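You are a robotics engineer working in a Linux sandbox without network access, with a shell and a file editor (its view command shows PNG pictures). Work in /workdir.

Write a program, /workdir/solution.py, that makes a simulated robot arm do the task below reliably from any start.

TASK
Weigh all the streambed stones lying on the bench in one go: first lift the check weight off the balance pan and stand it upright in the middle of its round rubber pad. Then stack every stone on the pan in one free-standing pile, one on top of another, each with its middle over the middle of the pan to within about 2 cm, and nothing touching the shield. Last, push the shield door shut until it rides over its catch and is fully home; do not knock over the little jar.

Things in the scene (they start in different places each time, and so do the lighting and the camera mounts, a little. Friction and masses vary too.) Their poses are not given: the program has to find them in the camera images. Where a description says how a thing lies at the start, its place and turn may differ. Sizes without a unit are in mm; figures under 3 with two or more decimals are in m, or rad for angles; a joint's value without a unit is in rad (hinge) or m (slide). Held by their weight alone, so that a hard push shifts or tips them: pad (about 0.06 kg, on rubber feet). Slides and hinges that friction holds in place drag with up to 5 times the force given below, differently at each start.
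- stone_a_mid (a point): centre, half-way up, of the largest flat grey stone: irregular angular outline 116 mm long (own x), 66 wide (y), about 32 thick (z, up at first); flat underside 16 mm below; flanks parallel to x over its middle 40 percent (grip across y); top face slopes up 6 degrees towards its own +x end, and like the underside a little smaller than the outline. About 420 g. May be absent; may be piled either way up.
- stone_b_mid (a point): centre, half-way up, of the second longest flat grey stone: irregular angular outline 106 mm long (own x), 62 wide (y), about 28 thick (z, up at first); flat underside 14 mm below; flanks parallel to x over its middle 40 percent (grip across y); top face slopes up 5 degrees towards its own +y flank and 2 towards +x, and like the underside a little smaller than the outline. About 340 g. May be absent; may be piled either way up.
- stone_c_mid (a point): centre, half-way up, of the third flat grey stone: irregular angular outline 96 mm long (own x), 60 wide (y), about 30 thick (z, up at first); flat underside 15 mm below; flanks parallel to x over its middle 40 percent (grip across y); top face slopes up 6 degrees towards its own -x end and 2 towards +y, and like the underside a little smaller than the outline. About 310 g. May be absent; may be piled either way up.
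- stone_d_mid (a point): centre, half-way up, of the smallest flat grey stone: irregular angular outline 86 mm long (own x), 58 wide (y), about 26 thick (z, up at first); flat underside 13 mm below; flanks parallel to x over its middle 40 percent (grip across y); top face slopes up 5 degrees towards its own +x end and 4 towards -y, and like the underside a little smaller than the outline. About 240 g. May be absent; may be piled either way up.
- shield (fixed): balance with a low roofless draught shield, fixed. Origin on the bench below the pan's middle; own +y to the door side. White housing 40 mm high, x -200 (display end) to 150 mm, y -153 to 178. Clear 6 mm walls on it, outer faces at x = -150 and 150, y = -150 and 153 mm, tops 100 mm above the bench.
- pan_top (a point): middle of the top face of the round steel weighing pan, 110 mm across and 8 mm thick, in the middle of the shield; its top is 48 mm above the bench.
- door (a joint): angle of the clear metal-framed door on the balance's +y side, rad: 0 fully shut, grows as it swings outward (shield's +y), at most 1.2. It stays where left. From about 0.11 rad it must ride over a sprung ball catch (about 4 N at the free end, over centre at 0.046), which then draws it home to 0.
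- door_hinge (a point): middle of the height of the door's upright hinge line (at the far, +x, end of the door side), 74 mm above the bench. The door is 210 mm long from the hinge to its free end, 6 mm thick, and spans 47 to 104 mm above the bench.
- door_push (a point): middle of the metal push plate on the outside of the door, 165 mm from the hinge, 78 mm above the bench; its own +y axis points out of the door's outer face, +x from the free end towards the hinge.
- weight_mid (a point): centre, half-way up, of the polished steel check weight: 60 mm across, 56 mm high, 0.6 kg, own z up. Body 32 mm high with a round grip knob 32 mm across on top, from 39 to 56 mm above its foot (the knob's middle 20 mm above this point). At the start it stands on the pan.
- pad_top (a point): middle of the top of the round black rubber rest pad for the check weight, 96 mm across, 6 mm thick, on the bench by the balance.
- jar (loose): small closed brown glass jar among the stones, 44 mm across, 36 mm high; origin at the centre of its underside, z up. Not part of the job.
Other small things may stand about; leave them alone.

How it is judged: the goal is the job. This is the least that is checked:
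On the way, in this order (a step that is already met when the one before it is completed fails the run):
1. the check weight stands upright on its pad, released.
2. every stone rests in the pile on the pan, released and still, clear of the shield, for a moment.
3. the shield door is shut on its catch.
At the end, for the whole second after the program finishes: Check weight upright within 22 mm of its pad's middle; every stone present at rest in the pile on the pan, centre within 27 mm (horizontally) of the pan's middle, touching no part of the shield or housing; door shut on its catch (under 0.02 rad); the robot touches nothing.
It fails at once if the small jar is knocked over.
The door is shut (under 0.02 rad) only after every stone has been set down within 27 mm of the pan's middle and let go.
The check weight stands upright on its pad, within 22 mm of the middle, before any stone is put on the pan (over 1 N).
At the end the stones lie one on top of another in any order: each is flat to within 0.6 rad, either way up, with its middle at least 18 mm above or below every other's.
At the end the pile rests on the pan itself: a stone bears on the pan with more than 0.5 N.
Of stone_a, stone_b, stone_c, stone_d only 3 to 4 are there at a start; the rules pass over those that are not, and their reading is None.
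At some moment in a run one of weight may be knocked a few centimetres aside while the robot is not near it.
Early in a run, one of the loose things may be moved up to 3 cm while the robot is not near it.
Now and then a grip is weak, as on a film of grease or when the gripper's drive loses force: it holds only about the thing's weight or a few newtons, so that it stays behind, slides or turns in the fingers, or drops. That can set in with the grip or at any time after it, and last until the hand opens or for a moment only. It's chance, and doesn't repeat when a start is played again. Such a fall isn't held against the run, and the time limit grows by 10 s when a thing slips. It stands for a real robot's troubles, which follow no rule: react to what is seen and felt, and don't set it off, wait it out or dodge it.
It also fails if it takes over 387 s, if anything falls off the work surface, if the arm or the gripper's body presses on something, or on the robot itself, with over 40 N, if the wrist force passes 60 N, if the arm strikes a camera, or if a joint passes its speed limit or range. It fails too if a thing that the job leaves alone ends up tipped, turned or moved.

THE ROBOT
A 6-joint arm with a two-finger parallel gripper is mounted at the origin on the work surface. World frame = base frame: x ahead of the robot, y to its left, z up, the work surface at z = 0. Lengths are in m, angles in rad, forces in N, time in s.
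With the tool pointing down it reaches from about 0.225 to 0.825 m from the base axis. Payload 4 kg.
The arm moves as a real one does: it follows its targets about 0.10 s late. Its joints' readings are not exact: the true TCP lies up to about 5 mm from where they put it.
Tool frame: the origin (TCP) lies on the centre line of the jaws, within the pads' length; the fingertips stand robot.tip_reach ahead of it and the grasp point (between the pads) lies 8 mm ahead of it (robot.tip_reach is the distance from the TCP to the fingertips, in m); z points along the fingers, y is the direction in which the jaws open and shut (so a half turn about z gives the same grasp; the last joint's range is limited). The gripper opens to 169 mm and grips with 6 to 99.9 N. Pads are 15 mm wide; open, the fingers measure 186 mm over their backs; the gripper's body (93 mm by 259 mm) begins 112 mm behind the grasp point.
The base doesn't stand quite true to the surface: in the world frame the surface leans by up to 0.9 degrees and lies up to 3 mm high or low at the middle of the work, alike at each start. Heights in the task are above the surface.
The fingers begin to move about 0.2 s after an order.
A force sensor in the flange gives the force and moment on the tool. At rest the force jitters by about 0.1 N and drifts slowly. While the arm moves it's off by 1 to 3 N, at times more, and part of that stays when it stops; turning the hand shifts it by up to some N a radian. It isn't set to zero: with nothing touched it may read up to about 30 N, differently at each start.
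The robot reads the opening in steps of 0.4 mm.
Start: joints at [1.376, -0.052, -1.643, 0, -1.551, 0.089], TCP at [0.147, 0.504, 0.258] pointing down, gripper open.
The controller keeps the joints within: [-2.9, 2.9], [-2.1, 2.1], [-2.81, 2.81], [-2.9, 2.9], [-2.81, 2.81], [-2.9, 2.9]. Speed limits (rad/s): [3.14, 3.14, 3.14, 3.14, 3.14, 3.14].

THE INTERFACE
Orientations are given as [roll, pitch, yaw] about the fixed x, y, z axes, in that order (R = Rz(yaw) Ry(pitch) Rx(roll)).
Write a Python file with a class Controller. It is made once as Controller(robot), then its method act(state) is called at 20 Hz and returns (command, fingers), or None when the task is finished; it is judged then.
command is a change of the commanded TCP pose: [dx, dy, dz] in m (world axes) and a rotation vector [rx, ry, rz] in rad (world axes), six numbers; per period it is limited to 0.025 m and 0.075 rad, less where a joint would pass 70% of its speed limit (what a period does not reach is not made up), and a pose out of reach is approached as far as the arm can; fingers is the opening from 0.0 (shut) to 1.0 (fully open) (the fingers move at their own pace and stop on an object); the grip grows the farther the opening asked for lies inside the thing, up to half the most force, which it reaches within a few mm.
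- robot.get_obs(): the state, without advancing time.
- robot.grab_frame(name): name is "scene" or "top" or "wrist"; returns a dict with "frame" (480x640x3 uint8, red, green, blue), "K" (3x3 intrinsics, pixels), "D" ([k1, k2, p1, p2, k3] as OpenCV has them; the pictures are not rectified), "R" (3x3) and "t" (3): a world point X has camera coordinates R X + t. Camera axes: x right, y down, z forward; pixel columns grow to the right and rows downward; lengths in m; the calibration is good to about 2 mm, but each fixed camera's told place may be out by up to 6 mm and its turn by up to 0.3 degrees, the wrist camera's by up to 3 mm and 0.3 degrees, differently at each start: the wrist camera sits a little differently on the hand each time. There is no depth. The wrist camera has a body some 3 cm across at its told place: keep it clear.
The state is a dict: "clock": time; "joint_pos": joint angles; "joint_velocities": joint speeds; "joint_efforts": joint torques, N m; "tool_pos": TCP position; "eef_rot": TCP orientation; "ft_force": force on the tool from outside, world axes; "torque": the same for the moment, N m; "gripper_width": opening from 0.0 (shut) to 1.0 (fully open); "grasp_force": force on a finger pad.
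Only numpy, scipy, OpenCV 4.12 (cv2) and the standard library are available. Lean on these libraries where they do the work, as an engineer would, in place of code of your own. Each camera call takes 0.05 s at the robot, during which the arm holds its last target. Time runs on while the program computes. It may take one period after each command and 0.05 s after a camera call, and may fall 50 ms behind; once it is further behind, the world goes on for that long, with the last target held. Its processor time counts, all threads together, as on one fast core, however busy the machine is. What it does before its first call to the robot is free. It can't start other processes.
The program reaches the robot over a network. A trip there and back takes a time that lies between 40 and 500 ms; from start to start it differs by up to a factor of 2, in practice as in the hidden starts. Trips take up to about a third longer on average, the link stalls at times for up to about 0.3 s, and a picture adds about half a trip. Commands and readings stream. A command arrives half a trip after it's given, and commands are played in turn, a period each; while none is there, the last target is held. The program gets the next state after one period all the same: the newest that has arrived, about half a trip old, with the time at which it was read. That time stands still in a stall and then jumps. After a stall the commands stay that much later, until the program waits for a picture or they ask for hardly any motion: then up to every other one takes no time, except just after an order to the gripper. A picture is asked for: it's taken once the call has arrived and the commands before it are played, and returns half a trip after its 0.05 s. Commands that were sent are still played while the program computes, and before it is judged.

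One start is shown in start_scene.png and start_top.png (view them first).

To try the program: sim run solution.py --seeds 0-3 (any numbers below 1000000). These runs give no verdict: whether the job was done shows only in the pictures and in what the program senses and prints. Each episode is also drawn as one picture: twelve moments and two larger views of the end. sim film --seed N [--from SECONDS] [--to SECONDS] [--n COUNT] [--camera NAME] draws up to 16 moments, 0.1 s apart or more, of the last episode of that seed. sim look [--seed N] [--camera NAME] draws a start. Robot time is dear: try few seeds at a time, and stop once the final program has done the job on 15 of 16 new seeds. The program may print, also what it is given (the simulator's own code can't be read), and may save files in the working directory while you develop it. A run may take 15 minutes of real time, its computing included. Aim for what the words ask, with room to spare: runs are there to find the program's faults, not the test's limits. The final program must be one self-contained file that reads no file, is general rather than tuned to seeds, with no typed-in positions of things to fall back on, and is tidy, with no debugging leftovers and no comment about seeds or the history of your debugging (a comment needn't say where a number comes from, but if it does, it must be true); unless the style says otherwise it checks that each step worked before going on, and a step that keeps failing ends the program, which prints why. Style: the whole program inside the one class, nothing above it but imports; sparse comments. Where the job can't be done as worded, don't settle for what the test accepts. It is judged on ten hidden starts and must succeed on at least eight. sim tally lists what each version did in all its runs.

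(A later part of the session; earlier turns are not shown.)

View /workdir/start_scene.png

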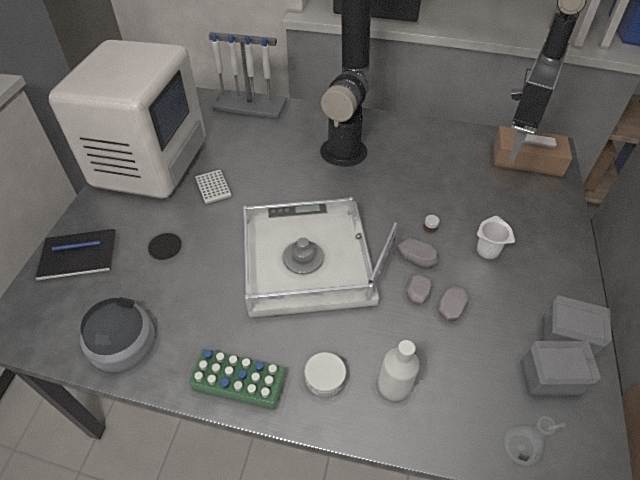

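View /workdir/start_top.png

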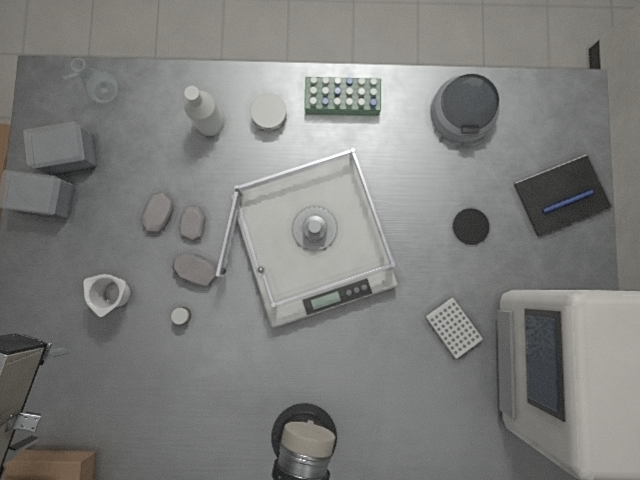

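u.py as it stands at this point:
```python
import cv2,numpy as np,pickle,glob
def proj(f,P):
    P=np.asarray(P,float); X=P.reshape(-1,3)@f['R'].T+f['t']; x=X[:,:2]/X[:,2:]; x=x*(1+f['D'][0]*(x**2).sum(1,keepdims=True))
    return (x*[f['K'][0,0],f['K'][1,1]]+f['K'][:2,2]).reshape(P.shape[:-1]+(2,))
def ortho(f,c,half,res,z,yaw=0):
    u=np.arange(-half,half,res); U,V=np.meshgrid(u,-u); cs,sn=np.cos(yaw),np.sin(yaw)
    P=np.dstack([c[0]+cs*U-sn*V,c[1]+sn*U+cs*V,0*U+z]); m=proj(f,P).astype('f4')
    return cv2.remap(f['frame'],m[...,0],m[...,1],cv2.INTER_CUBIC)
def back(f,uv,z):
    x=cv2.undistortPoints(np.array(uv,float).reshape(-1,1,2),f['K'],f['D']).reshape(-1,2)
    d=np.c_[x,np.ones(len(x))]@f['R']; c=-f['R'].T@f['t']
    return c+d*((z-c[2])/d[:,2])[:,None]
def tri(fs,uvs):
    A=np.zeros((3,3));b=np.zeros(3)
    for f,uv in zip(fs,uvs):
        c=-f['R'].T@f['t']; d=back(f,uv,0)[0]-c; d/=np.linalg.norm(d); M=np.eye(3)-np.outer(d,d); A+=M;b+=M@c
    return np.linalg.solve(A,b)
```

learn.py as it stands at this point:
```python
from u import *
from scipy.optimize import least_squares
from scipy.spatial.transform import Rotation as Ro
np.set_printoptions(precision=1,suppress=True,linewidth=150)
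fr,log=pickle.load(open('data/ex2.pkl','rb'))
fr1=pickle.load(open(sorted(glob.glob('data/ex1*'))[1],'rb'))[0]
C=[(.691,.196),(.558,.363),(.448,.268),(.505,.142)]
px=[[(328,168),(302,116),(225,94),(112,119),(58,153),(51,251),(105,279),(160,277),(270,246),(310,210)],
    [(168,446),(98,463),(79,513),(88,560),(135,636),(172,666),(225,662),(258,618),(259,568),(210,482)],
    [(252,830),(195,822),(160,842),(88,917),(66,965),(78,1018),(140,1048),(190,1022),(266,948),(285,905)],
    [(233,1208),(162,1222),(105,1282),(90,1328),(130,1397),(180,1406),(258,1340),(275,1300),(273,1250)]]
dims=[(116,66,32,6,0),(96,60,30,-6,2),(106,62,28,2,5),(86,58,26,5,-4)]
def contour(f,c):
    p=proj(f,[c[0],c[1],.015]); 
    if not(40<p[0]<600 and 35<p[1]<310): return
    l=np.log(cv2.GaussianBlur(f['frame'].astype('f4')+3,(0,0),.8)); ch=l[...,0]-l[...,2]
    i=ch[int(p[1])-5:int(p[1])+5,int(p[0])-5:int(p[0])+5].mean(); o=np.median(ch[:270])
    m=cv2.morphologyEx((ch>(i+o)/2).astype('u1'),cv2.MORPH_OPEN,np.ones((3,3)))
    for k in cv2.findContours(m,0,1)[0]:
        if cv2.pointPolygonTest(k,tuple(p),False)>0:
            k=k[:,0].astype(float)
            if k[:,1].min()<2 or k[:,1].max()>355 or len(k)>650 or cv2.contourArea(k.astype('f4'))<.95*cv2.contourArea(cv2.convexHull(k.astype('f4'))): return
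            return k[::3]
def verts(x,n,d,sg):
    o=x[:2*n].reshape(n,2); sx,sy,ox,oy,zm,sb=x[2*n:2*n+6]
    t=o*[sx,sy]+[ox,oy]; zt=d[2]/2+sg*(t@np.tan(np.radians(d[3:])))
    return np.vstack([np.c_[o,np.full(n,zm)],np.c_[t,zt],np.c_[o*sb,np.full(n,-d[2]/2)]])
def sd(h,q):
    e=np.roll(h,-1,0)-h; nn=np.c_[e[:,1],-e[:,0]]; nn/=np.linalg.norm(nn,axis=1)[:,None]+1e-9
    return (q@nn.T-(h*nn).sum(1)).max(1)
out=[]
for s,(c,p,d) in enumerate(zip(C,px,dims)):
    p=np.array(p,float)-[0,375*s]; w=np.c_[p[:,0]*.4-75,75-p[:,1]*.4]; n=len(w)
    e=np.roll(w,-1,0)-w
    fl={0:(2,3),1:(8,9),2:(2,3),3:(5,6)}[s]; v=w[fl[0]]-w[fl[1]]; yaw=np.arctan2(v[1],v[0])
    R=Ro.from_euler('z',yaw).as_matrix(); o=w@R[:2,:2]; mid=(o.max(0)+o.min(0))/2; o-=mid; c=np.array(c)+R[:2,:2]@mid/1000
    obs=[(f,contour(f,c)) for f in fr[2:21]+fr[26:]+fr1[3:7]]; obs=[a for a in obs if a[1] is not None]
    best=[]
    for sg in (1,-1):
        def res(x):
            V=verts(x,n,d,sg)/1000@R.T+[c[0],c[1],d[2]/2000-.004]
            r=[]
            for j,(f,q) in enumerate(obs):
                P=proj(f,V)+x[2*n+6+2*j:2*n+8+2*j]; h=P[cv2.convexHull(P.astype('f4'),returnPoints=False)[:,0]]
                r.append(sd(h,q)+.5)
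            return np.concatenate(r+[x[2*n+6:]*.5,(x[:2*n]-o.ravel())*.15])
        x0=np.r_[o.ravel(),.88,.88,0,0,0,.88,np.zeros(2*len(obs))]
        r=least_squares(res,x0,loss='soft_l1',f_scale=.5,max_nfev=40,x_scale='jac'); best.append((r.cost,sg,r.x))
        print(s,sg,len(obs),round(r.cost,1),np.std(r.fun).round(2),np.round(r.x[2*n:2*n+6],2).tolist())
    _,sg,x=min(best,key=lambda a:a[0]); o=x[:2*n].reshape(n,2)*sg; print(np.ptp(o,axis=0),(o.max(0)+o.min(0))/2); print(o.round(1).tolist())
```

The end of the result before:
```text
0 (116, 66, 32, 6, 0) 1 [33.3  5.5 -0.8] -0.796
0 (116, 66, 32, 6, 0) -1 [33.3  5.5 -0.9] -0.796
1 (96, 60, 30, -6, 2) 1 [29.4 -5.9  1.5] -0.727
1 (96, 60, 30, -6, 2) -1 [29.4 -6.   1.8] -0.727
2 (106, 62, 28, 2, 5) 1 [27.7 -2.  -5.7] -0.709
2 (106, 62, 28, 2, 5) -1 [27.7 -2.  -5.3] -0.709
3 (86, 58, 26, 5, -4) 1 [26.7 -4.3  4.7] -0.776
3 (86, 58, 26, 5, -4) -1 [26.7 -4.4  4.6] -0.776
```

```bash
cd /workdir; python3 - <<'E'
s=open('learn.py').read()
s=s.replace("for sg in (1,-1):","for sg in [(1,1,-1,-1)[s]]*2:")
s=s.replace("x[2*n+6:]*.5,","x[2*n+6:]*.5,(x[2*n:2*n+6]-[.9,.9,0,0,2,.88])*[1e3,1e3,50,50,50,1e3],")
s=s.replace("        print(s,sg,len","""        k=np.cumsum([0]+[len(q) for f,q in obs]); e=[np.std(r.fun[a:b]) for a,b in zip(k,k[1:])]; print(np.round(e,1)); obs=[a for a,b in zip(obs,e) if b<1]
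        print(s,sg,len""")
s=s.replace("min(best,key=lambda a:a[0])","best[-1]").replace("print(o.round(1).tolist())","o=(o-(o.max(0)+o.min(0))/2)/np.ptp(o,axis=0)*d[:2]; print(o.round().astype(int).tolist())")
open('learn.py','w').write(s)
E
OMP_NUM_THREADS=1 python3 learn.py
cat > ex3.py <<'E'
import numpy as np, pickle, time
class Controller:
    def __init__(s, robot): s.r=robot
    def act(s, st):
        fr=[s.r.grab_frame(n) for n in ('top','scene')]
        pickle.dump(fr,open(f'data/start_{int(fr[0]["frame"].astype(int).sum())}.pkl','wb'))
        print(int(fr[0]["frame"].astype(int).sum()))
E
sim run ex3.py --seeds 0-35 > ex3.log; head -12 ex3.log
```

```text
[0.5 0.6 0.4 1.  5.3 0.7 0.6 0.7 0.7 0.4]
0 1 8 273.1 2.02 [0.88, 0.9, -0.0, 0.01, 2.0, 0.88]
[0.5 0.6 0.4 0.7 0.6 0.6 0.7 0.4]
0 1 8 101.7 0.68 [0.89, 0.9, -0.01, 0.0, 2.0, 0.88]
[116.8  67.9] [-2.3 -0.6]
[[58, -5], [53, 17], [24, 33], [-22, 33], [-47, 25], [-58, -13], [-38, -29], [-22, -33], [27, -32], [43, -25]]
[0.4 0.7 0.4 1.  0.8 0.6 0.5 0.3]
1 1 8 102.0 0.74 [0.9, 0.9, 0.01, -0.0, 2.0, 0.88]
[0.4 0.7 0.4 1.  0.8 0.6 0.5 0.3]
1 1 8 102.0 0.74 [0.9, 0.9, 0.01, -0.0, 2.0, 0.88]
[97.9 61. ] [0.5 1.3]
[[-41, 19], [-48, -8], [-36, -24], [-20, -30], [19, -30], [38, -24], [48, -4], [36, 20], [18, 30], [-19, 29]]
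[0.5 2.1 0.4 0.7 0.4 0.6 0.8 1.  0.6 1.  0.6 0.5 0.4]
2 -1 12 210.6 1.04 [0.9, 0.9, 0.0, 0.0, 2.0, 0.86]
[0.5 0.4 0.7 0.4 0.6 0.8 1.  0.6 0.9 0.6 0.5 0.4]
2 -1 12 167.9 0.89 [0.9, 0.9, 0.0, -0.0, 2.0, 0.86]
[107.5  63.8] [0.5 1.4]
[[-53, -8], [-39, -27], [-23, -31], [22, -31], [38, -26], [53, -7], [43, 21], [22, 30], [-21, 31], [-40, 22]]
[0.6 0.6 0.7 0.4 0.6 1.7 1.2 0.5 0.6 0.4 0.6 0.4 0.6 0.4 0.4 0.4 0.5]
3 -1 15 244.3 2.37 [0.9, 0.9, 1.65, -0.3, 2.0, 0.88]
[0.6 0.7 0.6 0.5 0.6 0.5 0.6 0.4 0.8 0.5 0.7 0.4 0.4 0.4 0.5]
3 -1 15 161.4 1.12 [0.9, 0.9, 0.46, -0.01, 2.0, 0.9]
[87.3 59.5] [-0.1 -1.7]
[[39, 19], [16, 29], [-18, 28], [-36, 20], [-43, -12], [-29, -29], [17, -29], [31, -20], [43, -4]]
seed 0: ran (2.06 s)
  peaks (forces smoothed over 0.04 s; joint_speed as a share of its limit): {'wrist_N': 0.07, 'joint_speed': 0.0}
  printed:
    92682256
seed 1: ran (1.91 s)
  peaks (forces smoothed over 0.04 s; joint_speed as a share of its limit): {'wrist_N': 0.07, 'joint_speed': 0.0}
  printed:
    114352659
seed 2: ran (1.91 s)
  peaks (forces smoothed over 0.04 s; joint_speed as a share of its limit): {'wrist_N': 0.07, 'joint_speed': 0.0}
  printed:
    107661318
```

```bash
cd /workdir; cat > vis.py <<'E'
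from types import SimpleNamespace

import cv2
import numpy as np
from scipy.optimize import least_squares
from scipy.spatial.transform import Rotation


class Controller:
    # Outline (mm, own frame), thickness (mm), rise of the top face towards +x and +y (degrees).
    STONES = {
        "a": ([(58, -5), (53, 17), (23, 33), (-23, 33), (-47, 25), (-58, -13), (-39, -28),
               (-23, -33), (23, -33), (43, -25)], 32, (6, 0)),
        "b": ([(53, -7), (43, 21), (21, 31), (-21, 31), (-40, 22), (-53, -8), (-39, -27),
               (-21, -31), (21, -31), (38, -26)], 28, (2, 5)),
        "c": ([(48, -4), (36, 20), (19, 30), (-19, 30), (-41, 19), (-48, -8), (-36, -24),
               (-19, -30), (19, -30), (38, -24)], 30, (-6, 2)),
        "d": ([(43, -4), (39, 19), (17, 29), (-17, 29), (-36, 20), (-43, -12), (-29, -28),
               (-17, -29), (17, -29), (31, -20)], 26, (5, -4)),
    }
    EDGE = 0.025

    @staticmethod
    def ring(radius, *heights):
        a = np.linspace(0, 2 * np.pi, 32, endpoint=False)
        return np.vstack([np.c_[radius * np.cos(a), radius * np.sin(a), np.full(32, z)] for z in heights])

    @staticmethod
    def box(xs, ys, *heights):
        return np.array([(x, y, z) for x in xs for y in ys for z in heights])

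    def stone_shape(self, name):
        outline, thick, slope = self.STONES[name]
        rim, half = np.array(outline) / 1000, thick / 2000
        slope = np.tan(np.radians(slope))
        return np.vstack([np.c_[rim, np.full(10, 0.002)], np.c_[0.9 * rim, half + 0.9 * rim @ slope],
                          np.c_[0.88 * rim, np.full(10, -half)]])

    def make_view(self, shot):
        image = cv2.undistort(shot["frame"], shot["K"], shot["D"]).astype(np.float32)
        valid = cv2.erode((image.sum(2) > 0).astype(np.uint8), np.ones((7, 7)), borderValue=0)
        red, green, blue = cv2.split(np.log(cv2.GaussianBlur(image, (0, 0), 1.1) + 10))
        light = np.log(cv2.GaussianBlur(image.mean(2), (0, 0), 0.8) + 10)
        colour = cv2.merge([light, 6 * (red - blue), 6 * (green - (red + blue) / 2)])
        return SimpleNamespace(colour=colour, valid=valid, K=shot["K"], R=shot["R"], eye=-shot["R"].T @ shot["t"])

    @staticmethod
    def project(view, points):
        p = (points - view.eye) @ (view.K @ view.R).T
        return p[..., :2] / p[..., 2:]

    @staticmethod
    def sample(image, pixels):
        return cv2.remap(image, pixels.astype(np.float32), None, cv2.INTER_LINEAR)

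    def search(self, views, parts, z, centre, half, turns, count, cell=0.0025):
        """Best (score, x, y, yaw) at which the flat outlines `parts` match edges at height z."""
        n = int(half / cell)
        steps = np.arange(-n, n + 1) * cell
        grid = np.dstack(np.meshgrid(centre[0] + steps, centre[1] + steps) + (np.full((2 * n + 1,) * 2, z),))
        field, seen = 0, 0
        for view in views:
            pixels = self.project(view, grid)
            flat, valid = self.sample(view.colour, pixels), self.sample(view.valid, pixels)
            gx, gy = (cv2.Sobel(flat, cv2.CV_32F, *d, scale=1 / 8) for d in ((1, 0), (0, 1)))
            power = (gx ** 2 + gy ** 2).sum(2) + self.EDGE ** 2
            field = field + np.dstack([(gx ** 2 - gy ** 2).sum(2), 2 * (gx * gy).sum(2)]) * (valid / power)[..., None]
            seen = seen + valid
        field = cv2.GaussianBlur(field / np.maximum(seen, 1)[..., None], (0, 0), 0.7)
        m = int(max(np.linalg.norm(p[:, :2], axis=1).max() for p in parts) / cell) + 2
        field = cv2.copyMakeBorder(field.astype(np.float32), m, m, m, m, cv2.BORDER_CONSTANT)
        scores = []
        for yaw in turns:
            template, total = np.zeros((2 * m + 1, 2 * m + 1, 2), np.float32), 0
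            for part in parts:
                pixels = Rotation.from_euler("z", yaw).apply(part)[:, :2] / cell + m
                mix, normals = self.silhouette(pixels, 1.0)
                cols, rows = np.rint(mix @ pixels).astype(int).T
                np.add.at(template, (rows, cols), np.c_[normals[:, 0] ** 2 - normals[:, 1] ** 2, 2 * normals.prod(1)])
                total += len(mix)
            scores.append(cv2.matchTemplate(field, template / total, cv2.TM_CCORR))
        best, turn = np.max(scores, axis=0), np.argmax(scores, axis=0)
        rows, cols = np.nonzero(best == cv2.dilate(best, np.ones((int(0.03 / cell) * 2 + 1,) * 2)))
        peaks = sorted(zip(best[rows, cols], *grid[rows, cols, :2].T, np.asarray(turns)[turn[rows, cols]]))
        return peaks[::-1][:count]

    @staticmethod
    def silhouette(pixels, spacing):
        """Evenly spaced points on the convex hull, as mixtures of the vertices, and their outward normals."""
        first = cv2.convexHull(pixels.astype(np.float32), returnPoints=False)[:, 0]
        second = np.roll(first, -1)
        sides = pixels[second] - pixels[first]
        lengths = np.linalg.norm(sides, axis=1) + 1e-9
        ends = np.cumsum(lengths)
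        along = np.linspace(0, ends[-1], int(np.clip(ends[-1] / spacing, 8, 600)), endpoint=False)
        side = np.searchsorted(ends, along, side="right")
        share = ((ends[side] - along) / lengths[side])[:, None]
        corners = np.eye(len(pixels))
        mix = share * corners[first[side]] + (1 - share) * corners[second[side]]
        return mix, (sides[:, ::-1] * [1, -1] / lengths[:, None])[side]

    def edges(self, view, points, reach):
        """The image edge nearest to each point on the silhouette of `points`, within `reach` pixels."""
        pixels = self.project(view, points)
        mix, normals = self.silhouette(pixels, 3.0)
        offsets = np.arange(-reach - 2, reach + 2.1, 0.5)
        lines = (mix @ pixels)[:, None] + offsets[:, None] * normals[:, None]
        keep = self.sample(view.valid, lines).min(1) > 0
        profile = self.sample(view.colour, lines)
        slope = np.linalg.norm(profile[:, 2:] - profile[:, :-2], axis=2)
        offsets, centre = offsets[2:-2], slope[:, 1:-1]
        strength = centre ** 2 / (centre ** 2 + self.EDGE ** 2) * ((centre >= slope[:, 2:]) & (centre >= slope[:, :-2]))
        pick = np.argmax(strength * centre ** 0.3 * np.exp(-0.5 * (offsets / reach) ** 2), axis=1)
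        rows = np.arange(len(mix))
        found = (lines[rows, pick + 2] * normals).sum(1)
        return mix[keep], normals[keep], found[keep], strength[rows, pick][keep]

    def fit(self, views, model, guess, spread, reaches=(6, 4, 2, 2)):
        """Fit the convex parts model(x) to image edges; returns x and the share of outline matched."""
        guess, spread = np.array(guess, float), np.array(spread, float)
        u = np.zeros(len(guess))
        for reach in reaches:
            matches = [(view, i, *self.edges(view, part, reach))
                       for view in views for i, part in enumerate(model(guess + u * spread))]
            weights = np.concatenate([m[5] for m in matches])
            if len(weights) < 10:
                return guess, 0.0

            def misfit(u):
                parts = model(guess + u * spread)
                return np.concatenate([(mix @ self.project(view, parts[i]) * normals).sum(1) - found
                                       for view, i, mix, normals, found, _ in matches])

            u = least_squares(lambda u: np.r_[weights * misfit(u), u], u, loss="soft_l1",
                              f_scale=0.25 * reach, max_nfev=4).x
        return guess + u * spread, float(np.mean(weights * np.exp(-0.5 * (misfit(u) / 0.8) ** 2)))

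    @staticmethod
    def posed(parts, z):
        def model(x):
            c, s = np.cos(x[2]), np.sin(x[2])
            return [p @ np.array([[c, s, 0], [-s, c, 0], [0, 0, 1]]) + [x[0], x[1], z] for p in parts]
        return model
E
cat > t1.py <<'E'
from u import *
import re,time
from vis import *
c=Controller()
ids=re.findall(r'^\s+(\d+)$',open('ex3.log').read(),re.M)
ims=[]
def draw(im,v,parts,col):
    for p in parts: cv2.polylines(im,[(cv2.convexHull(c.project(v,p).astype('f4'))*16).astype('i4')],True,col,1,cv2.LINE_AA,4)
for s,i in enumerate(ids):
    fr=pickle.load(open(f'data/start_{i}.pkl','rb')); t=time.time()
    top,sc=[c.make_view(f) for f in fr]; im=fr[0]['frame'][...,::-1].copy()
    parts=[c.box((-.2,.15),(-.153,.178),.04),c.ring(.055,.048),c.box((-.198,-.156),(-.085,.085),.04),c.box((-.191,-.165),(-.005,.067),.04)]
    pk=c.search([top],parts,.04,(.5,0),.45,np.radians(np.arange(-180,180,3)),2,.004)
    b,q=c.fit([top],c.posed(parts,0),pk[0][1:],[.02,.02,.1]); draw(im,top,c.posed(parts,0)(b),(0,255,0))
    t1=time.time()-t
    pd=c.search([top],[c.ring(.048,0)],.005,(.4,0),.65,[0],3)
    cand=[]
    for n in 'abcd':
        cand+=[(p,n) for p in c.search([top],[c.stone_shape(n)],.02,(.5,.2),.45,np.radians(np.arange(0,180,12)),10)]
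    cand.sort(reverse=True); keep=[]
    for p,n in cand:
        l=Rotation.from_euler('z',-b[2]).apply([p[1]-b[0],p[2]-b[1],0])
        if -.21<l[0]<.16 and -.16<l[1]<.19 or np.hypot(*p[1:3])>.83 or np.hypot(p[1]-pd[0][1],p[2]-pd[0][2])<.05: continue
        if all(np.hypot(p[1]-k[0][1],p[2]-k[0][2])>.05 for k in keep): keep.append((p,n))
    out=[]
    for p,n in keep[:7]:
        r=max((c.fit([top],c.posed([c.stone_shape(m)],.015),[p[1],p[2],p[3]+k],[.01,.01,.3],(3,2))[::-1]+(m,) for m in 'abcd' for k in (0,np.pi)),key=lambda a:a[0])
        out.append(f'{r[2]}{p[0]:.2f}/{r[0]:.2f}'); draw(im,top,c.posed([c.stone_shape(r[2])],.015)(r[1]),(0,0,255) if p[0]>.4 else (255,0,0))
    draw(im,top,c.posed([c.ring(.048,0)],.005)(pd[0][1:]),(0,255,255))
    print(s,f'{pk[0][0]:.2f} {pk[1][0]:.2f} {q:.2f}',b.round(2),[round(float(p[0]),2) for p in pd],out,round(t1,1),round(time.time()-t,1))
    ims.append(im[50:370,60:560])
cv2.imwrite('m0.png',np.vstack([np.hstack(ims[i:i+4]) for i in range(0,20,4)]))
cv2.imwrite('m1.png',np.vstack([np.hstack(ims[i:i+4]) for i in range(20,36,4)]))
E
OMP_NUM_THREADS=1 python3 t1.py
```

View /workdir/m1.png

```text
0 0.78 0.52 0.67 [ 0.51 -0.24 -0.31] [0.97, 0.92, 0.65] ['a0.85/0.76', 'd0.78/0.68', 'b0.75/0.68', 'c0.74/0.80', 'c0.70/0.49', 'b0.52/0.50', 'b0.52/0.52'] 0.8 1.6
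1 0.81 0.53 0.58 [ 0.48 -0.23 -0.08] [0.96, 0.9, 0.65] ['c0.76/0.64', 'd0.74/0.68', 'b0.74/0.73', 'b0.51/0.46', 'c0.49/0.47'] 0.7 1.5
2 0.78 0.50 0.70 [ 0.52 -0.23 -0.35] [0.95, 0.93, 0.65] ['b0.78/0.70', 'd0.75/0.63', 'a0.75/0.86', 'd0.72/0.71', 'd0.64/0.53'] 0.7 1.5
3 0.81 0.56 0.68 [ 0.6  -0.09  0.16] [0.93, 0.83, 0.68] ['d0.82/0.85', 'a0.82/0.77', 'b0.77/0.68', 'c0.72/0.69', 'c0.65/0.56', 'd0.52/0.45'] 0.8 1.6
4 0.80 0.53 0.54 [ 0.54 -0.03  0.06] [0.96, 0.91, 0.71] ['b0.84/0.83', 'c0.83/0.77', 'd0.77/0.88', 'a0.76/0.80', 'c0.51/0.44', 'c0.49/0.42'] 0.8 1.6
5 0.81 0.53 0.72 [ 0.55 -0.02  0.15] [0.96, 0.91, 0.61] ['c0.85/0.85', 'b0.81/0.63', 'd0.73/0.75', 'b0.51/0.52'] 0.8 1.6
6 0.78 0.49 0.61 [ 0.45 -0.16 -0.01] [0.96, 0.88, 0.68] ['d0.79/0.80', 'c0.75/0.78', 'b0.73/0.70', 'a0.70/0.63', 'd0.61/0.52'] 0.8 1.6
7 0.76 0.52 0.66 [ 0.51 -0.21 -0.15] [0.96, 0.68, 0.63] ['a0.80/0.76', 'b0.73/0.67', 'b0.69/0.90', 'd0.47/0.39'] 0.8 1.6
8 0.86 0.56 0.62 [ 0.48 -0.09  0.01] [0.9, 0.74, 0.7] ['d0.83/0.84', 'b0.81/0.82', 'a0.73/0.69', 'd0.59/0.54'] 0.8 1.6
9 0.78 0.50 0.61 [ 0.5  -0.08  0.19] [0.97, 0.89, 0.58] ['a0.78/0.68', 'b0.77/0.79', 'c0.71/0.68', 'c0.70/0.50'] 0.8 1.6
10 0.81 0.53 0.71 [ 0.52 -0.07 -0.07] [0.97, 0.9, 0.67] ['a0.84/0.76', 'b0.83/0.83', 'd0.79/0.72', 'b0.73/0.69', 'd0.67/0.55'] 0.8 1.7
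11 0.81 0.53 0.64 [ 0.42 -0.23 -0.47] [0.87, 0.77, 0.58] ['c0.75/0.78', 'a0.73/0.76', 'b0.70/0.72', 'd0.54/0.49'] 0.9 1.7
12 0.73 0.31 0.58 [ 0.43 -0.16 -0.26] [0.9, 0.89, 0.65] ['a0.77/0.64', 'c0.75/0.70', 'b0.73/0.69', 'c0.54/0.57', 'd0.51/0.39'] 0.8 1.7
13 0.74 0.49 0.58 [ 0.55 -0.01 -0.  ] [0.97, 0.92, 0.66] ['b0.85/0.80', 'd0.79/0.80', 'b0.76/0.76', 'c0.75/0.88', 'c0.49/0.48'] 0.8 1.7
14 0.77 0.56 0.66 [ 0.52 -0.15  0.1 ] [0.97, 0.91, 0.67] ['a0.83/0.73', 'b0.80/0.72', 'd0.79/0.66', 'd0.74/0.71', 'c0.58/0.59'] 0.9 1.7
15 0.71 0.29 0.66 [ 0.53 -0.04  0.02] [0.97, 0.86, 0.62] ['b0.66/0.60', 'a0.64/0.64', 'd0.57/0.66', 'c0.51/0.65', 'c0.47/0.43'] 0.9 1.7
16 0.74 0.48 0.64 [ 0.51 -0.11 -0.08] [0.97, 0.75, 0.72] ['b0.79/0.83', 'c0.78/0.86', 'b0.75/0.70', 'd0.47/0.39', 'd0.43/0.35'] 0.9 1.7
17 0.82 0.53 0.64 [ 0.53 -0.14 -0.02] [0.95, 0.91, 0.63] ['c0.80/0.79', 'b0.78/0.66', 'c0.77/0.66', 'b0.54/0.52'] 0.9 1.7
18 0.80 0.53 0.57 [ 0.51 -0.17 -0.27] [0.97, 0.92, 0.65] ['b0.85/0.87', 'a0.80/0.69', 'd0.78/0.78', 'd0.63/0.68'] 0.8 1.6
19 0.75 0.51 0.67 [ 0.45 -0.09  0.04] [0.97, 0.86, 0.59] ['d0.67/0.66', 'b0.66/0.69', 'b0.62/0.64', 'b0.62/0.58', 'a0.47/0.45'] 0.9 1.7
20 0.76 0.50 0.69 [ 0.48 -0.19 -0.08] [0.94, 0.87, 0.6] ['b0.83/0.86', 'a0.78/0.73', 'c0.78/0.69', 'c0.49/0.45', 'd0.46/0.42', 'b0.39/0.56'] 0.8 1.7
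21 0.72 0.25 0.63 [ 0.47 -0.11 -0.15] [0.96, 0.71, 0.67] ['c0.84/0.73', 'b0.74/0.71', 'd0.73/0.64'] 0.8 1.5
22 0.77 0.52 0.64 [ 0.57 -0.13  0.08] [0.97, 0.79, 0.68] ['b0.82/0.68', 'b0.79/0.78', 'c0.78/0.74', 'b0.77/0.78', 'c0.68/0.59', 'd0.48/0.45'] 0.8 1.6
23 0.81 0.57 0.61 [ 0.51 -0.21 -0.28] [0.96, 0.9, 0.63] ['b0.77/0.74', 'a0.74/0.69', 'd0.73/0.69', 'd0.47/0.43'] 0.8 1.5
24 0.78 0.51 0.55 [ 0.47 -0.2  -0.1 ] [0.93, 0.9, 0.61] ['b0.85/0.88', 'c0.82/0.80', 'd0.77/0.86', 'c0.62/0.41'] 0.8 1.5
25 0.76 0.53 0.50 [ 0.51 -0.21 -0.01] [0.95, 0.92, 0.69] ['b0.78/0.73', 'b0.75/0.74', 'b0.72/0.75', 'c0.70/0.65', 'd0.56/0.55', 'c0.52/0.45'] 0.7 1.5
26 0.80 0.53 0.66 [ 0.57 -0.15 -0.01] [0.97, 0.89, 0.62] ['a0.77/0.66', 'b0.76/0.80', 'd0.73/0.63', 'd0.70/0.73'] 0.7 1.5
27 0.80 0.58 0.66 [ 0.57 -0.05  0.21] [0.97, 0.82, 0.66] ['a0.70/0.63', 'c0.69/0.69', 'b0.66/0.52', 'b0.63/0.68', 'd0.48/0.41'] 0.7 1.5
28 0.74 0.41 0.63 [ 0.54 -0.17 -0.3 ] [0.97, 0.89, 0.65] ['b0.77/0.75', 'b0.75/0.76', 'd0.72/0.75', 'b0.60/0.58'] 0.8 1.6
29 0.81 0.33 0.67 [ 0.51 -0.19 -0.16] [0.97, 0.86, 0.7] ['d0.83/0.87', 'b0.80/0.91', 'a0.79/0.86', 'd0.57/0.55', 'b0.48/0.40'] 0.8 1.6
30 0.73 0.36 0.59 [ 0.44 -0.12 -0.01] [0.97, 0.91, 0.61] ['a0.74/0.77', 'b0.71/0.73', 'c0.71/0.76', 'b0.60/0.73'] 0.8 1.6
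31 0.72 0.51 0.71 [ 0.57 -0.13  0.03] [0.97, 0.85, 0.53] ['d0.68/0.72', 'a0.66/0.70', 'b0.57/0.66'] 0.8 1.5
32 0.78 0.51 0.61 [ 0.48 -0.16 -0.06] [0.91, 0.91, 0.64] ['b0.78/0.81', 'd0.76/0.80', 'c0.73/0.80', 'b0.72/0.73'] 0.8 1.6
33 0.75 0.51 0.69 [ 0.52 -0.21 -0.13] [0.97, 0.9, 0.64] ['c0.79/0.81', 'b0.76/0.73', 'b0.70/0.76', 'a0.54/0.48', 'b0.49/0.46'] 0.8 1.6
34 0.72 0.36 0.58 [ 0.53 -0.21 -0.15] [0.95, 0.92, 0.55] ['b0.73/0.75', 'a0.70/0.61', 'b0.68/0.74', 'c0.50/0.46', 'c0.47/0.40'] 0.8 1.6
35 0.79 0.55 0.64 [ 0.52 -0.22  0.1 ] [0.94, 0.89, 0.67] ['a0.76/0.70', 'c0.70/0.73', 'c0.67/0.69', 'b0.67/0.67', 'b0.58/0.50', 'c0.48/0.48'] 0.8 1.6
```

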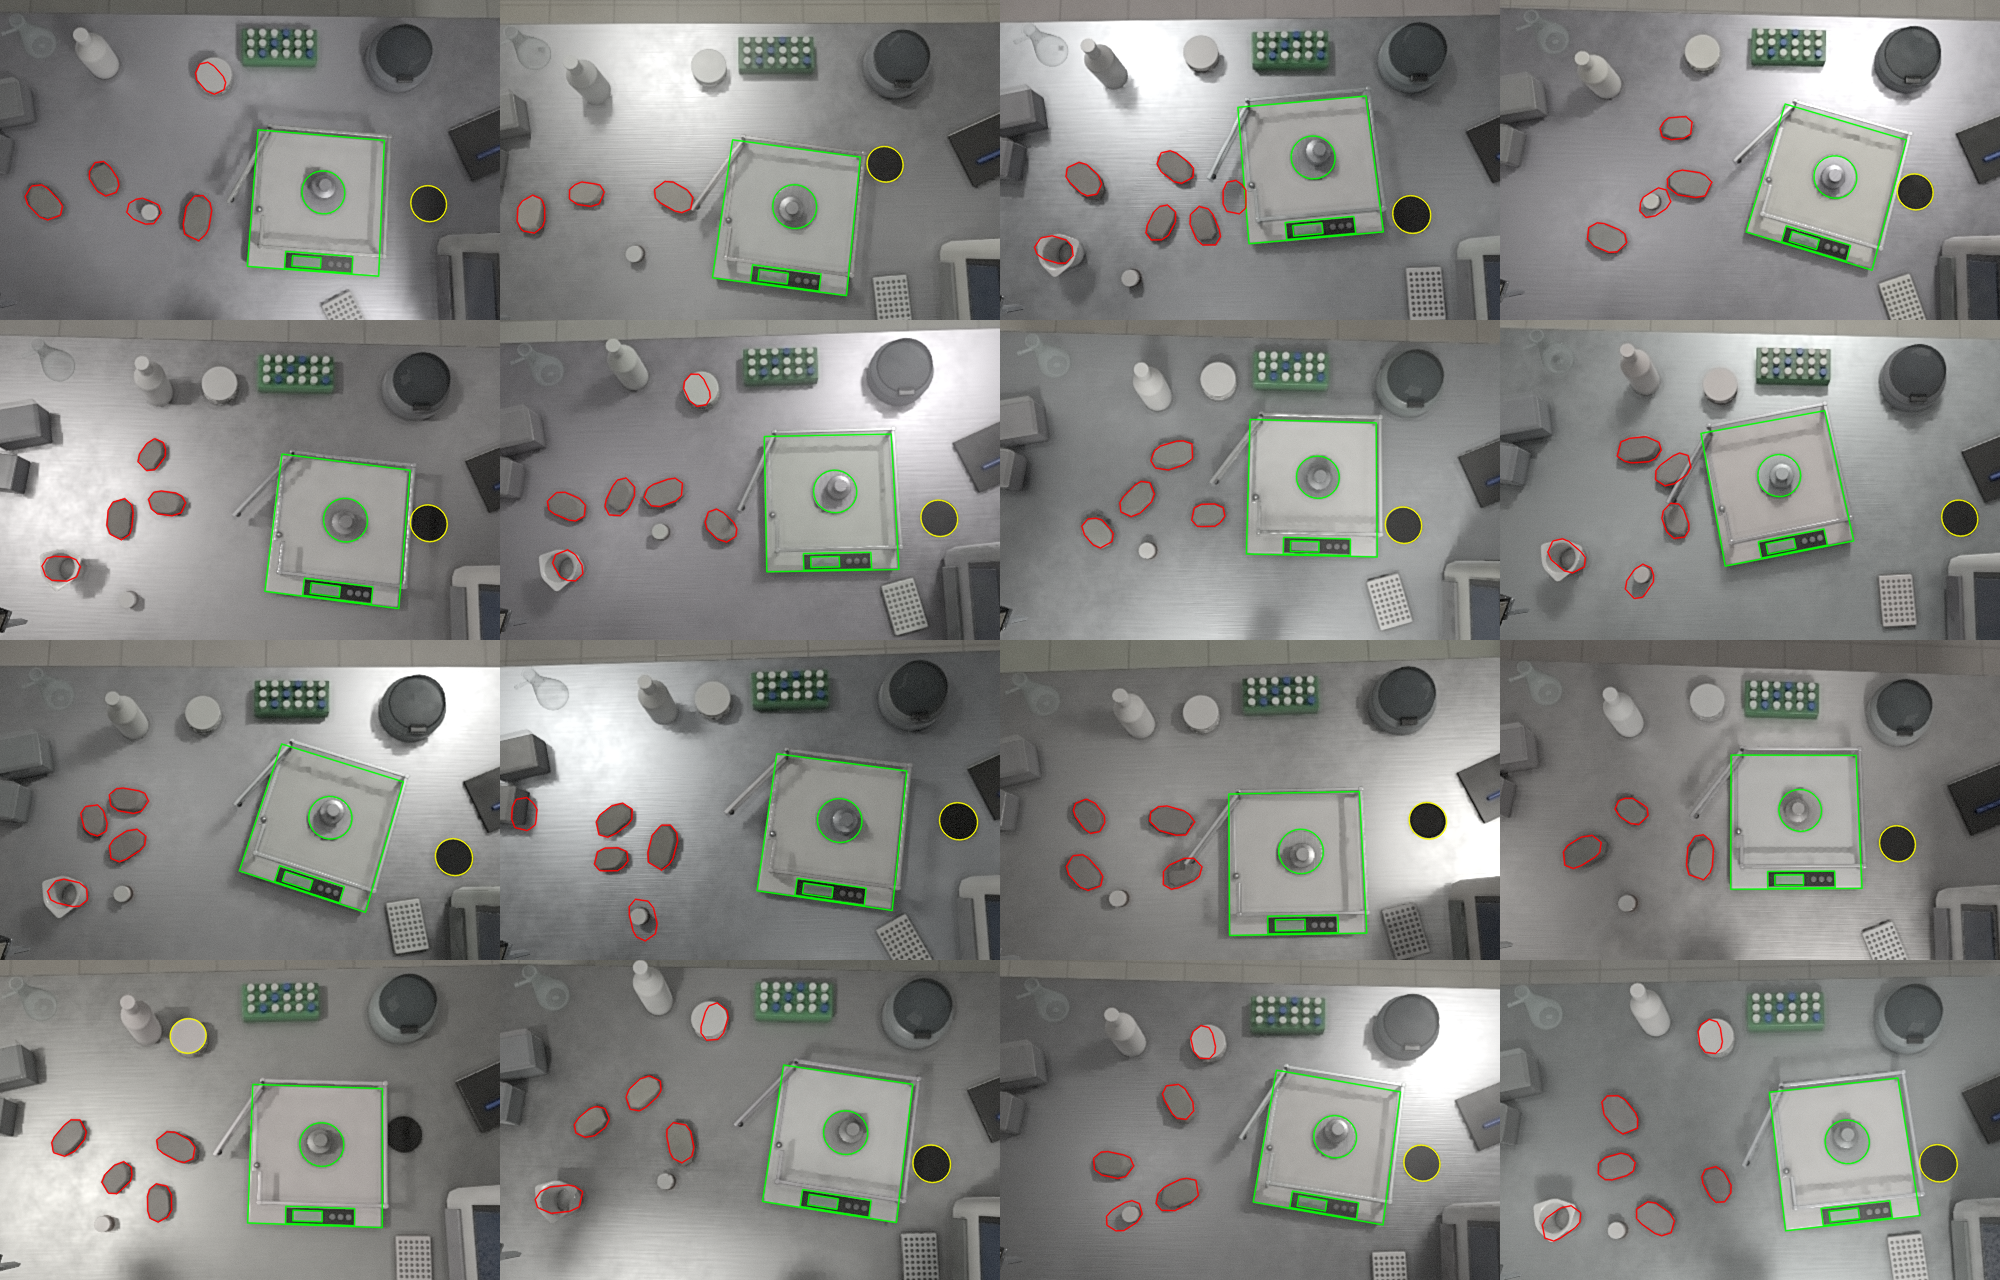

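```bash
cd /workdir; cat > t2.py <<'E'
from u import *
import re,time
from vis import *
c=Controller()
def draw(im,v,parts,col):
    for p in parts: cv2.polylines(im,[(cv2.convexHull(c.project(v,p).astype('f4'))*16).astype('i4')],True,col,1,cv2.LINE_AA,4)
G=sorted(glob.glob('data/ex1*'))
fr2=pickle.load(open('data/ex2.pkl','rb'))[0]
fs=[pickle.load(open(g,'rb'))[0][i] for g in G for i in (3,4,5)]+[fr2[i] for i in (2,6,11,16)]
for f in fs:
    v=c.make_view(f); v.valid[275:]=0; t=time.time()
    pk=c.search([v],[c.stone_shape('c')],.02,v.eye,.3,np.radians(np.arange(0,180,12)),5)
    for p in pk:
        def model(m):
            s=c.stone_shape(m)
            return lambda x: c.posed([s],x[3])(x)
        r=sorted(((c.fit([v],model(m),[p[1],p[2],p[3]+k,.011],[.01,.01,.3,.0005],(10,6,3,2))[1],m+'+-'[k>0]) for m in 'abcd' for k in (0,np.pi)),reverse=True)
        print(np.round(p,2),[f'{m}{q:.2f}' for q,m in r[:3]])
    print(time.time()-t)
ids=re.findall(r'^\s+(\d+)$',open('ex3.log').read(),re.M); ims=[]
for s,i in enumerate(ids):
    fr=pickle.load(open(f'data/start_{i}.pkl','rb')); t=time.time()
    top,sc=[c.make_view(f) for f in fr]; im=fr[0]['frame'][...,::-1].copy(); im2=fr[1]['frame'][...,::-1].copy()
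    pk=c.search([top],[c.ring(.02,0)],.032,(.5,.25),.35,[0],3,.002)
    jar=[c.ring(.02,.036),c.ring(.022,0,.026)]
    draw(im,top,c.posed(jar,-.004)(pk[0][1:]),(0,0,255))
    bk=c.search([top],[c.ring(.018,0)],.192,(.5,.25),.45,[0],8,.002)
    bot=[c.ring(.018,.196),c.ring(.036,0,.125)]
    r=sorted((c.fit([top,sc],c.posed(bot,-.004),[p[1],p[2],0],[.01,.01,.01],(5,3,2))[::-1] for p in bk),key=lambda a:-a[0])
    draw(im,top,c.posed(bot,-.004)(r[0][1]),(0,255,0)); draw(im2,sc,c.posed(bot,-.004)(r[0][1]),(0,255,0))
    print(s,np.round([p[0] for p in pk],2),np.round([p[0] for p in r[:3]],2),r[0][1].round(3))
    ims.append(cv2.resize(np.hstack([im[50:350,90:290],im2[180:480,330:530]]),None,fx=1.5,fy=1.5))
cv2.imwrite('m0.png',np.vstack([np.hstack(ims[i:i+3]) for i in range(0,9,3)]))
E
OMP_NUM_THREADS=1 python3 t2.py
```

View /workdir/m0.png

```text
[0.83 0.33 0.35 1.47] ['c+0.68', 'c-0.56', 'd+0.53']
[0.78 0.52 0.36 2.93] ['d+0.74', 'd-0.49', 'c+0.40']
[0.39 0.46 0.25 2.09] ['a+0.72', 'c-0.65', 'b-0.65']
[0.37 0.43 0.34 0.21] ['a+0.35', 'a-0.33', 'd-0.30']
[0.31 0.49 0.31 2.72] ['d+0.34', 'b+0.33', 'd-0.33']
0.33370471000671387
[0.82 0.33 0.35 1.47] ['c+0.72', 'c-0.61', 'b+0.58']
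[0.77 0.52 0.36 2.93] ['d+0.70', 'd-0.55', 'c+0.50']
[0.52 0.46 0.25 1.88] ['c-0.68', 'd+0.67', 'c+0.65']
[0.39 0.41 0.32 0.63] ['c+0.29', 'd+0.27', 'd-0.26']
[0.35 0.78 0.17 0.42] ['b+0.47', 'c+0.42', 'd+0.41']
0.3310391902923584
[0.78 0.33 0.34 1.47] ['c+0.68', 'b+0.56', 'd+0.53']
[0.74 0.52 0.36 2.93] ['d+0.64', 'a+0.48', 'c-0.47']
[0.72 0.46 0.24 1.68] ['b-0.65', 'c-0.57', 'd+0.56']
[0.43 0.77 0.15 1.68] ['c+0.33', 'd+0.31', 'd-0.31']
[0.36 0.41 0.32 2.51] ['c+0.36', 'c-0.34', 'b-0.33']
0.3446028232574463
[0.81 0.55 0.37 2.09] ['c-0.68', 'b+0.61', 'b-0.60']
[0.62 0.33 0.48 2.93] ['c+0.39', 'c-0.36', 'a-0.35']
[0.51 0.44 0.28 0.84] ['b-0.73', 'b+0.65', 'c-0.65']
[0.39 0.39 0.44 1.47] ['c+0.35', 'd+0.31', 'c-0.29']
[0.36 0.68 0.21 0.21] ['a+0.64', 'a-0.52', 'b-0.50']
0.3412129878997803
[0.8  0.55 0.37 2.09] ['c-0.78', 'b-0.52', 'b+0.50']
[0.62 0.44 0.27 0.84] ['b-0.70', 'c-0.61', 'c+0.55']
[0.57 0.32 0.49 2.93] ['d+0.43', 'd-0.36', 'b-0.33']
[0.56 0.7  0.2  2.93] ['a+0.63', 'a-0.60', 'b+0.52']
[0.47 0.38 0.43 1.88] ['d+0.38', 'c-0.33', 'b+0.33']
0.3409233093261719
[0.75 0.51 0.15 0.84] ['d+0.79', 'd-0.67', 'c+0.56']
[0.74 0.44 0.27 0.84] ['b-0.68', 'a-0.60', 'd+0.52']
[0.67 0.55 0.36 2.09] ['c-0.78', 'b-0.62', 'c+0.57']
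[0.61 0.7  0.2  0.21] ['a+0.81', 'b+0.55', 'a-0.55']
[0.45 0.37 0.42 2.51] ['c-0.44', 'c+0.40', 'd-0.40']
0.34154844284057617
[0.81 0.51 0.15 0.63] ['d+0.74', 'c+0.51', 'd-0.49']
[0.62 0.7  0.2  0.21] ['a+0.59', 'b+0.56', 'b-0.49']
[0.41 0.81 0.13 0.21] ['b+0.46', 'd+0.43', 'c-0.39']
[0.37 0.47 0.26 1.26] ['d-0.48', 'a-0.46', 'a+0.42']
[0.36 0.81 0.27 2.93] ['d+0.33', 'd-0.32', 'c+0.28']
0.34871339797973633
[0.78 0.55 0.37 2.09] ['c-0.76', 'b-0.55', 'a+0.51']
[0.52 0.7  0.2  2.93] ['a+0.50', 'b+0.40', 'a-0.40']
[0.42 0.4  0.43 1.26] ['c+0.32', 'd-0.32', 'd+0.30']
[0.39 0.81 0.3  0.  ] ['d-0.40', 'd+0.38', 'b+0.36']
[0.3  0.75 0.25 2.51] ['b+0.26', 'd+0.26', 'c+0.26']
0.35468411445617676
[0.72 0.44 0.27 0.84] ['b-0.70', 'a-0.59', 'c-0.54']
[0.56 0.5  0.15 1.05] ['d+0.67', 'c-0.52', 'a-0.51']
[0.51 0.67 0.19 0.  ] ['a-0.48', 'a+0.40', 'b+0.36']
[0.43 0.37 0.42 2.09] ['d+0.40', 'd-0.38', 'c+0.35']
[0.36 0.35 0.37 2.51] ['c-0.27', 'a+0.27', 'c+0.27']
0.35769152641296387
[0.72 0.5  0.14 0.84] ['d+0.76', 'd-0.54', 'c-0.50']
[0.63 0.44 0.26 1.05] ['a-0.51', 'a+0.41', 'd-0.40']
[0.34 0.67 0.17 0.  ] ['c+0.47', 'c-0.46', 'd-0.43']
[0.29 0.39 0.32 2.09] ['b-0.38', 'd-0.33', 'c-0.30']
[0.26 0.48 0.2  0.63] ['d+0.34', 'd-0.32', 'b+0.29']
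0.3571324348449707
0 [0.61 0.59 0.44] [0.45 0.29 0.27] [0.82  0.292 0.   ]
1 [0.91 0.43 0.43] [0.34 0.32 0.29] [ 0.873  0.36  -0.001]
2 [0.65 0.64 0.41] [0.47 0.28 0.27] [ 0.812  0.361 -0.001]
3 [0.86 0.6  0.45] [0.52 0.3  0.29] [ 0.809  0.313 -0.001]
4 [0.92 0.45 0.44] [0.49 0.31 0.29] [0.862 0.275 0.001]
5 [0.78 0.45 0.45] [0.58 0.3  0.29] [0.808 0.29  0.001]
6 [0.9  0.56 0.41] [0.53 0.25 0.24] [0.833 0.286 0.   ]
7 [0.91 0.41 0.36] [0.32 0.27 0.27] [ 0.344 -0.077 -0.   ]
8 [0.92 0.56 0.43] [0.53 0.29 0.29] [0.805 0.403 0.001]
9 [0.67 0.58 0.44] [0.51 0.36 0.25] [0.801 0.374 0.001]
10 [0.9  0.57 0.45] [0.49 0.3  0.28] [ 0.818  0.3   -0.   ]
11 [0.87 0.57 0.46] [0.49 0.26 0.25] [0.816 0.331 0.001]
12 [0.85 0.44 0.39] [0.48 0.32 0.29] [0.848 0.28  0.001]
13 [0.66 0.49 0.44] [0.5  0.31 0.26] [0.816 0.38  0.   ]
14 [0.89 0.55 0.45] [0.62 0.32 0.28] [0.773 0.278 0.   ]
15 [0.86 0.49 0.42] [0.55 0.31 0.31] [ 0.813  0.366 -0.   ]
16 [0.91 0.44 0.4 ] [0.4  0.31 0.29] [ 0.8    0.375 -0.   ]
17 [0.72 0.53 0.44] [0.4  0.34 0.32] [0.798 0.308 0.001]
18 [0.91 0.43 0.41] [0.52 0.34 0.3 ] [0.783 0.273 0.   ]
19 [0.91 0.43 0.4 ] [0.46 0.29 0.27] [0.822 0.315 0.001]
20 [0.9  0.42 0.42] [0.59 0.31 0.24] [0.825 0.384 0.   ]
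21 [0.84 0.41 0.4 ] [0.28 0.27 0.25] [ 0.288 -0.127 -0.   ]
22 [0.9  0.59 0.47] [0.49 0.27 0.27] [ 0.811  0.391 -0.   ]
23 [0.88 0.8  0.42] [0.42 0.33 0.29] [0.76  0.406 0.001]
24 [0.56 0.44 0.43] [0.3  0.26 0.23] [ 0.81   0.289 -0.001]
25 [0.87 0.51 0.49] [0.43 0.26 0.25] [0.856 0.32  0.   ]
26 [0.9  0.46 0.45] [0.42 0.34 0.33] [0.793 0.282 0.001]
27 [0.87 0.59 0.5 ] [0.52 0.32 0.27] [0.829 0.321 0.   ]
28 [0.86 0.48 0.45] [0.49 0.31 0.3 ] [ 0.796  0.354 -0.   ]
29 [0.9  0.45 0.42] [0.4  0.28 0.26] [0.828 0.26  0.   ]
30 [0.87 0.43 0.43] [0.42 0.37 0.29] [0.806 0.298 0.001]
31 [0.88 0.5  0.38] [0.43 0.32 0.29] [0.798 0.328 0.   ]
32 [0.51 0.46 0.42] [0.37 0.29 0.25] [0.797 0.278 0.001]
33 [0.83 0.4  0.4 ] [0.51 0.32 0.29] [0.872 0.279 0.001]
34 [0.86 0.39 0.38] [0.56 0.24 0.24] [ 0.785  0.34  -0.001]
35 [0.91 0.58 0.39] [0.38 0.28 0.25] [0.852 0.263 0.   ]
```

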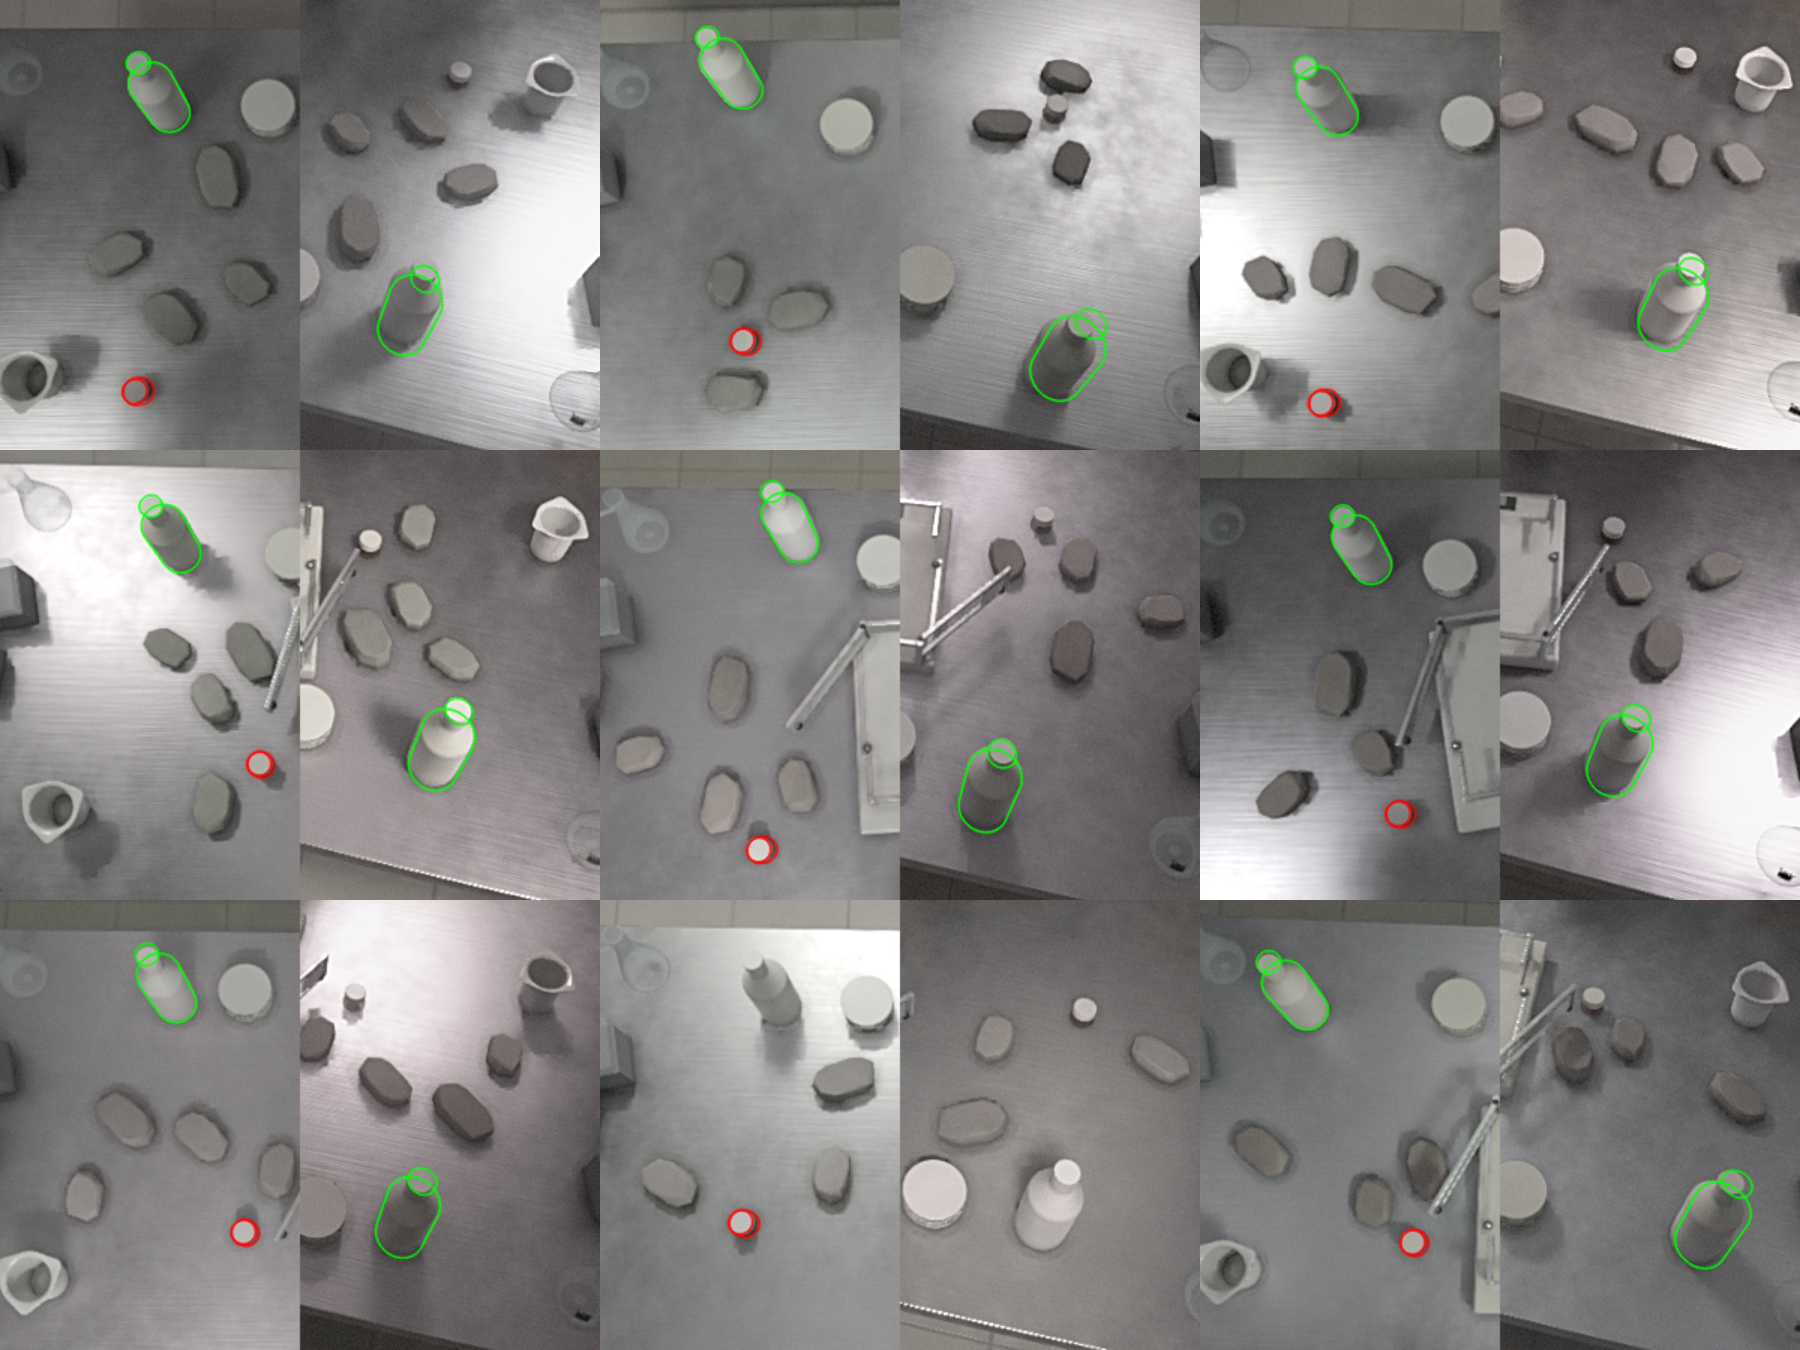

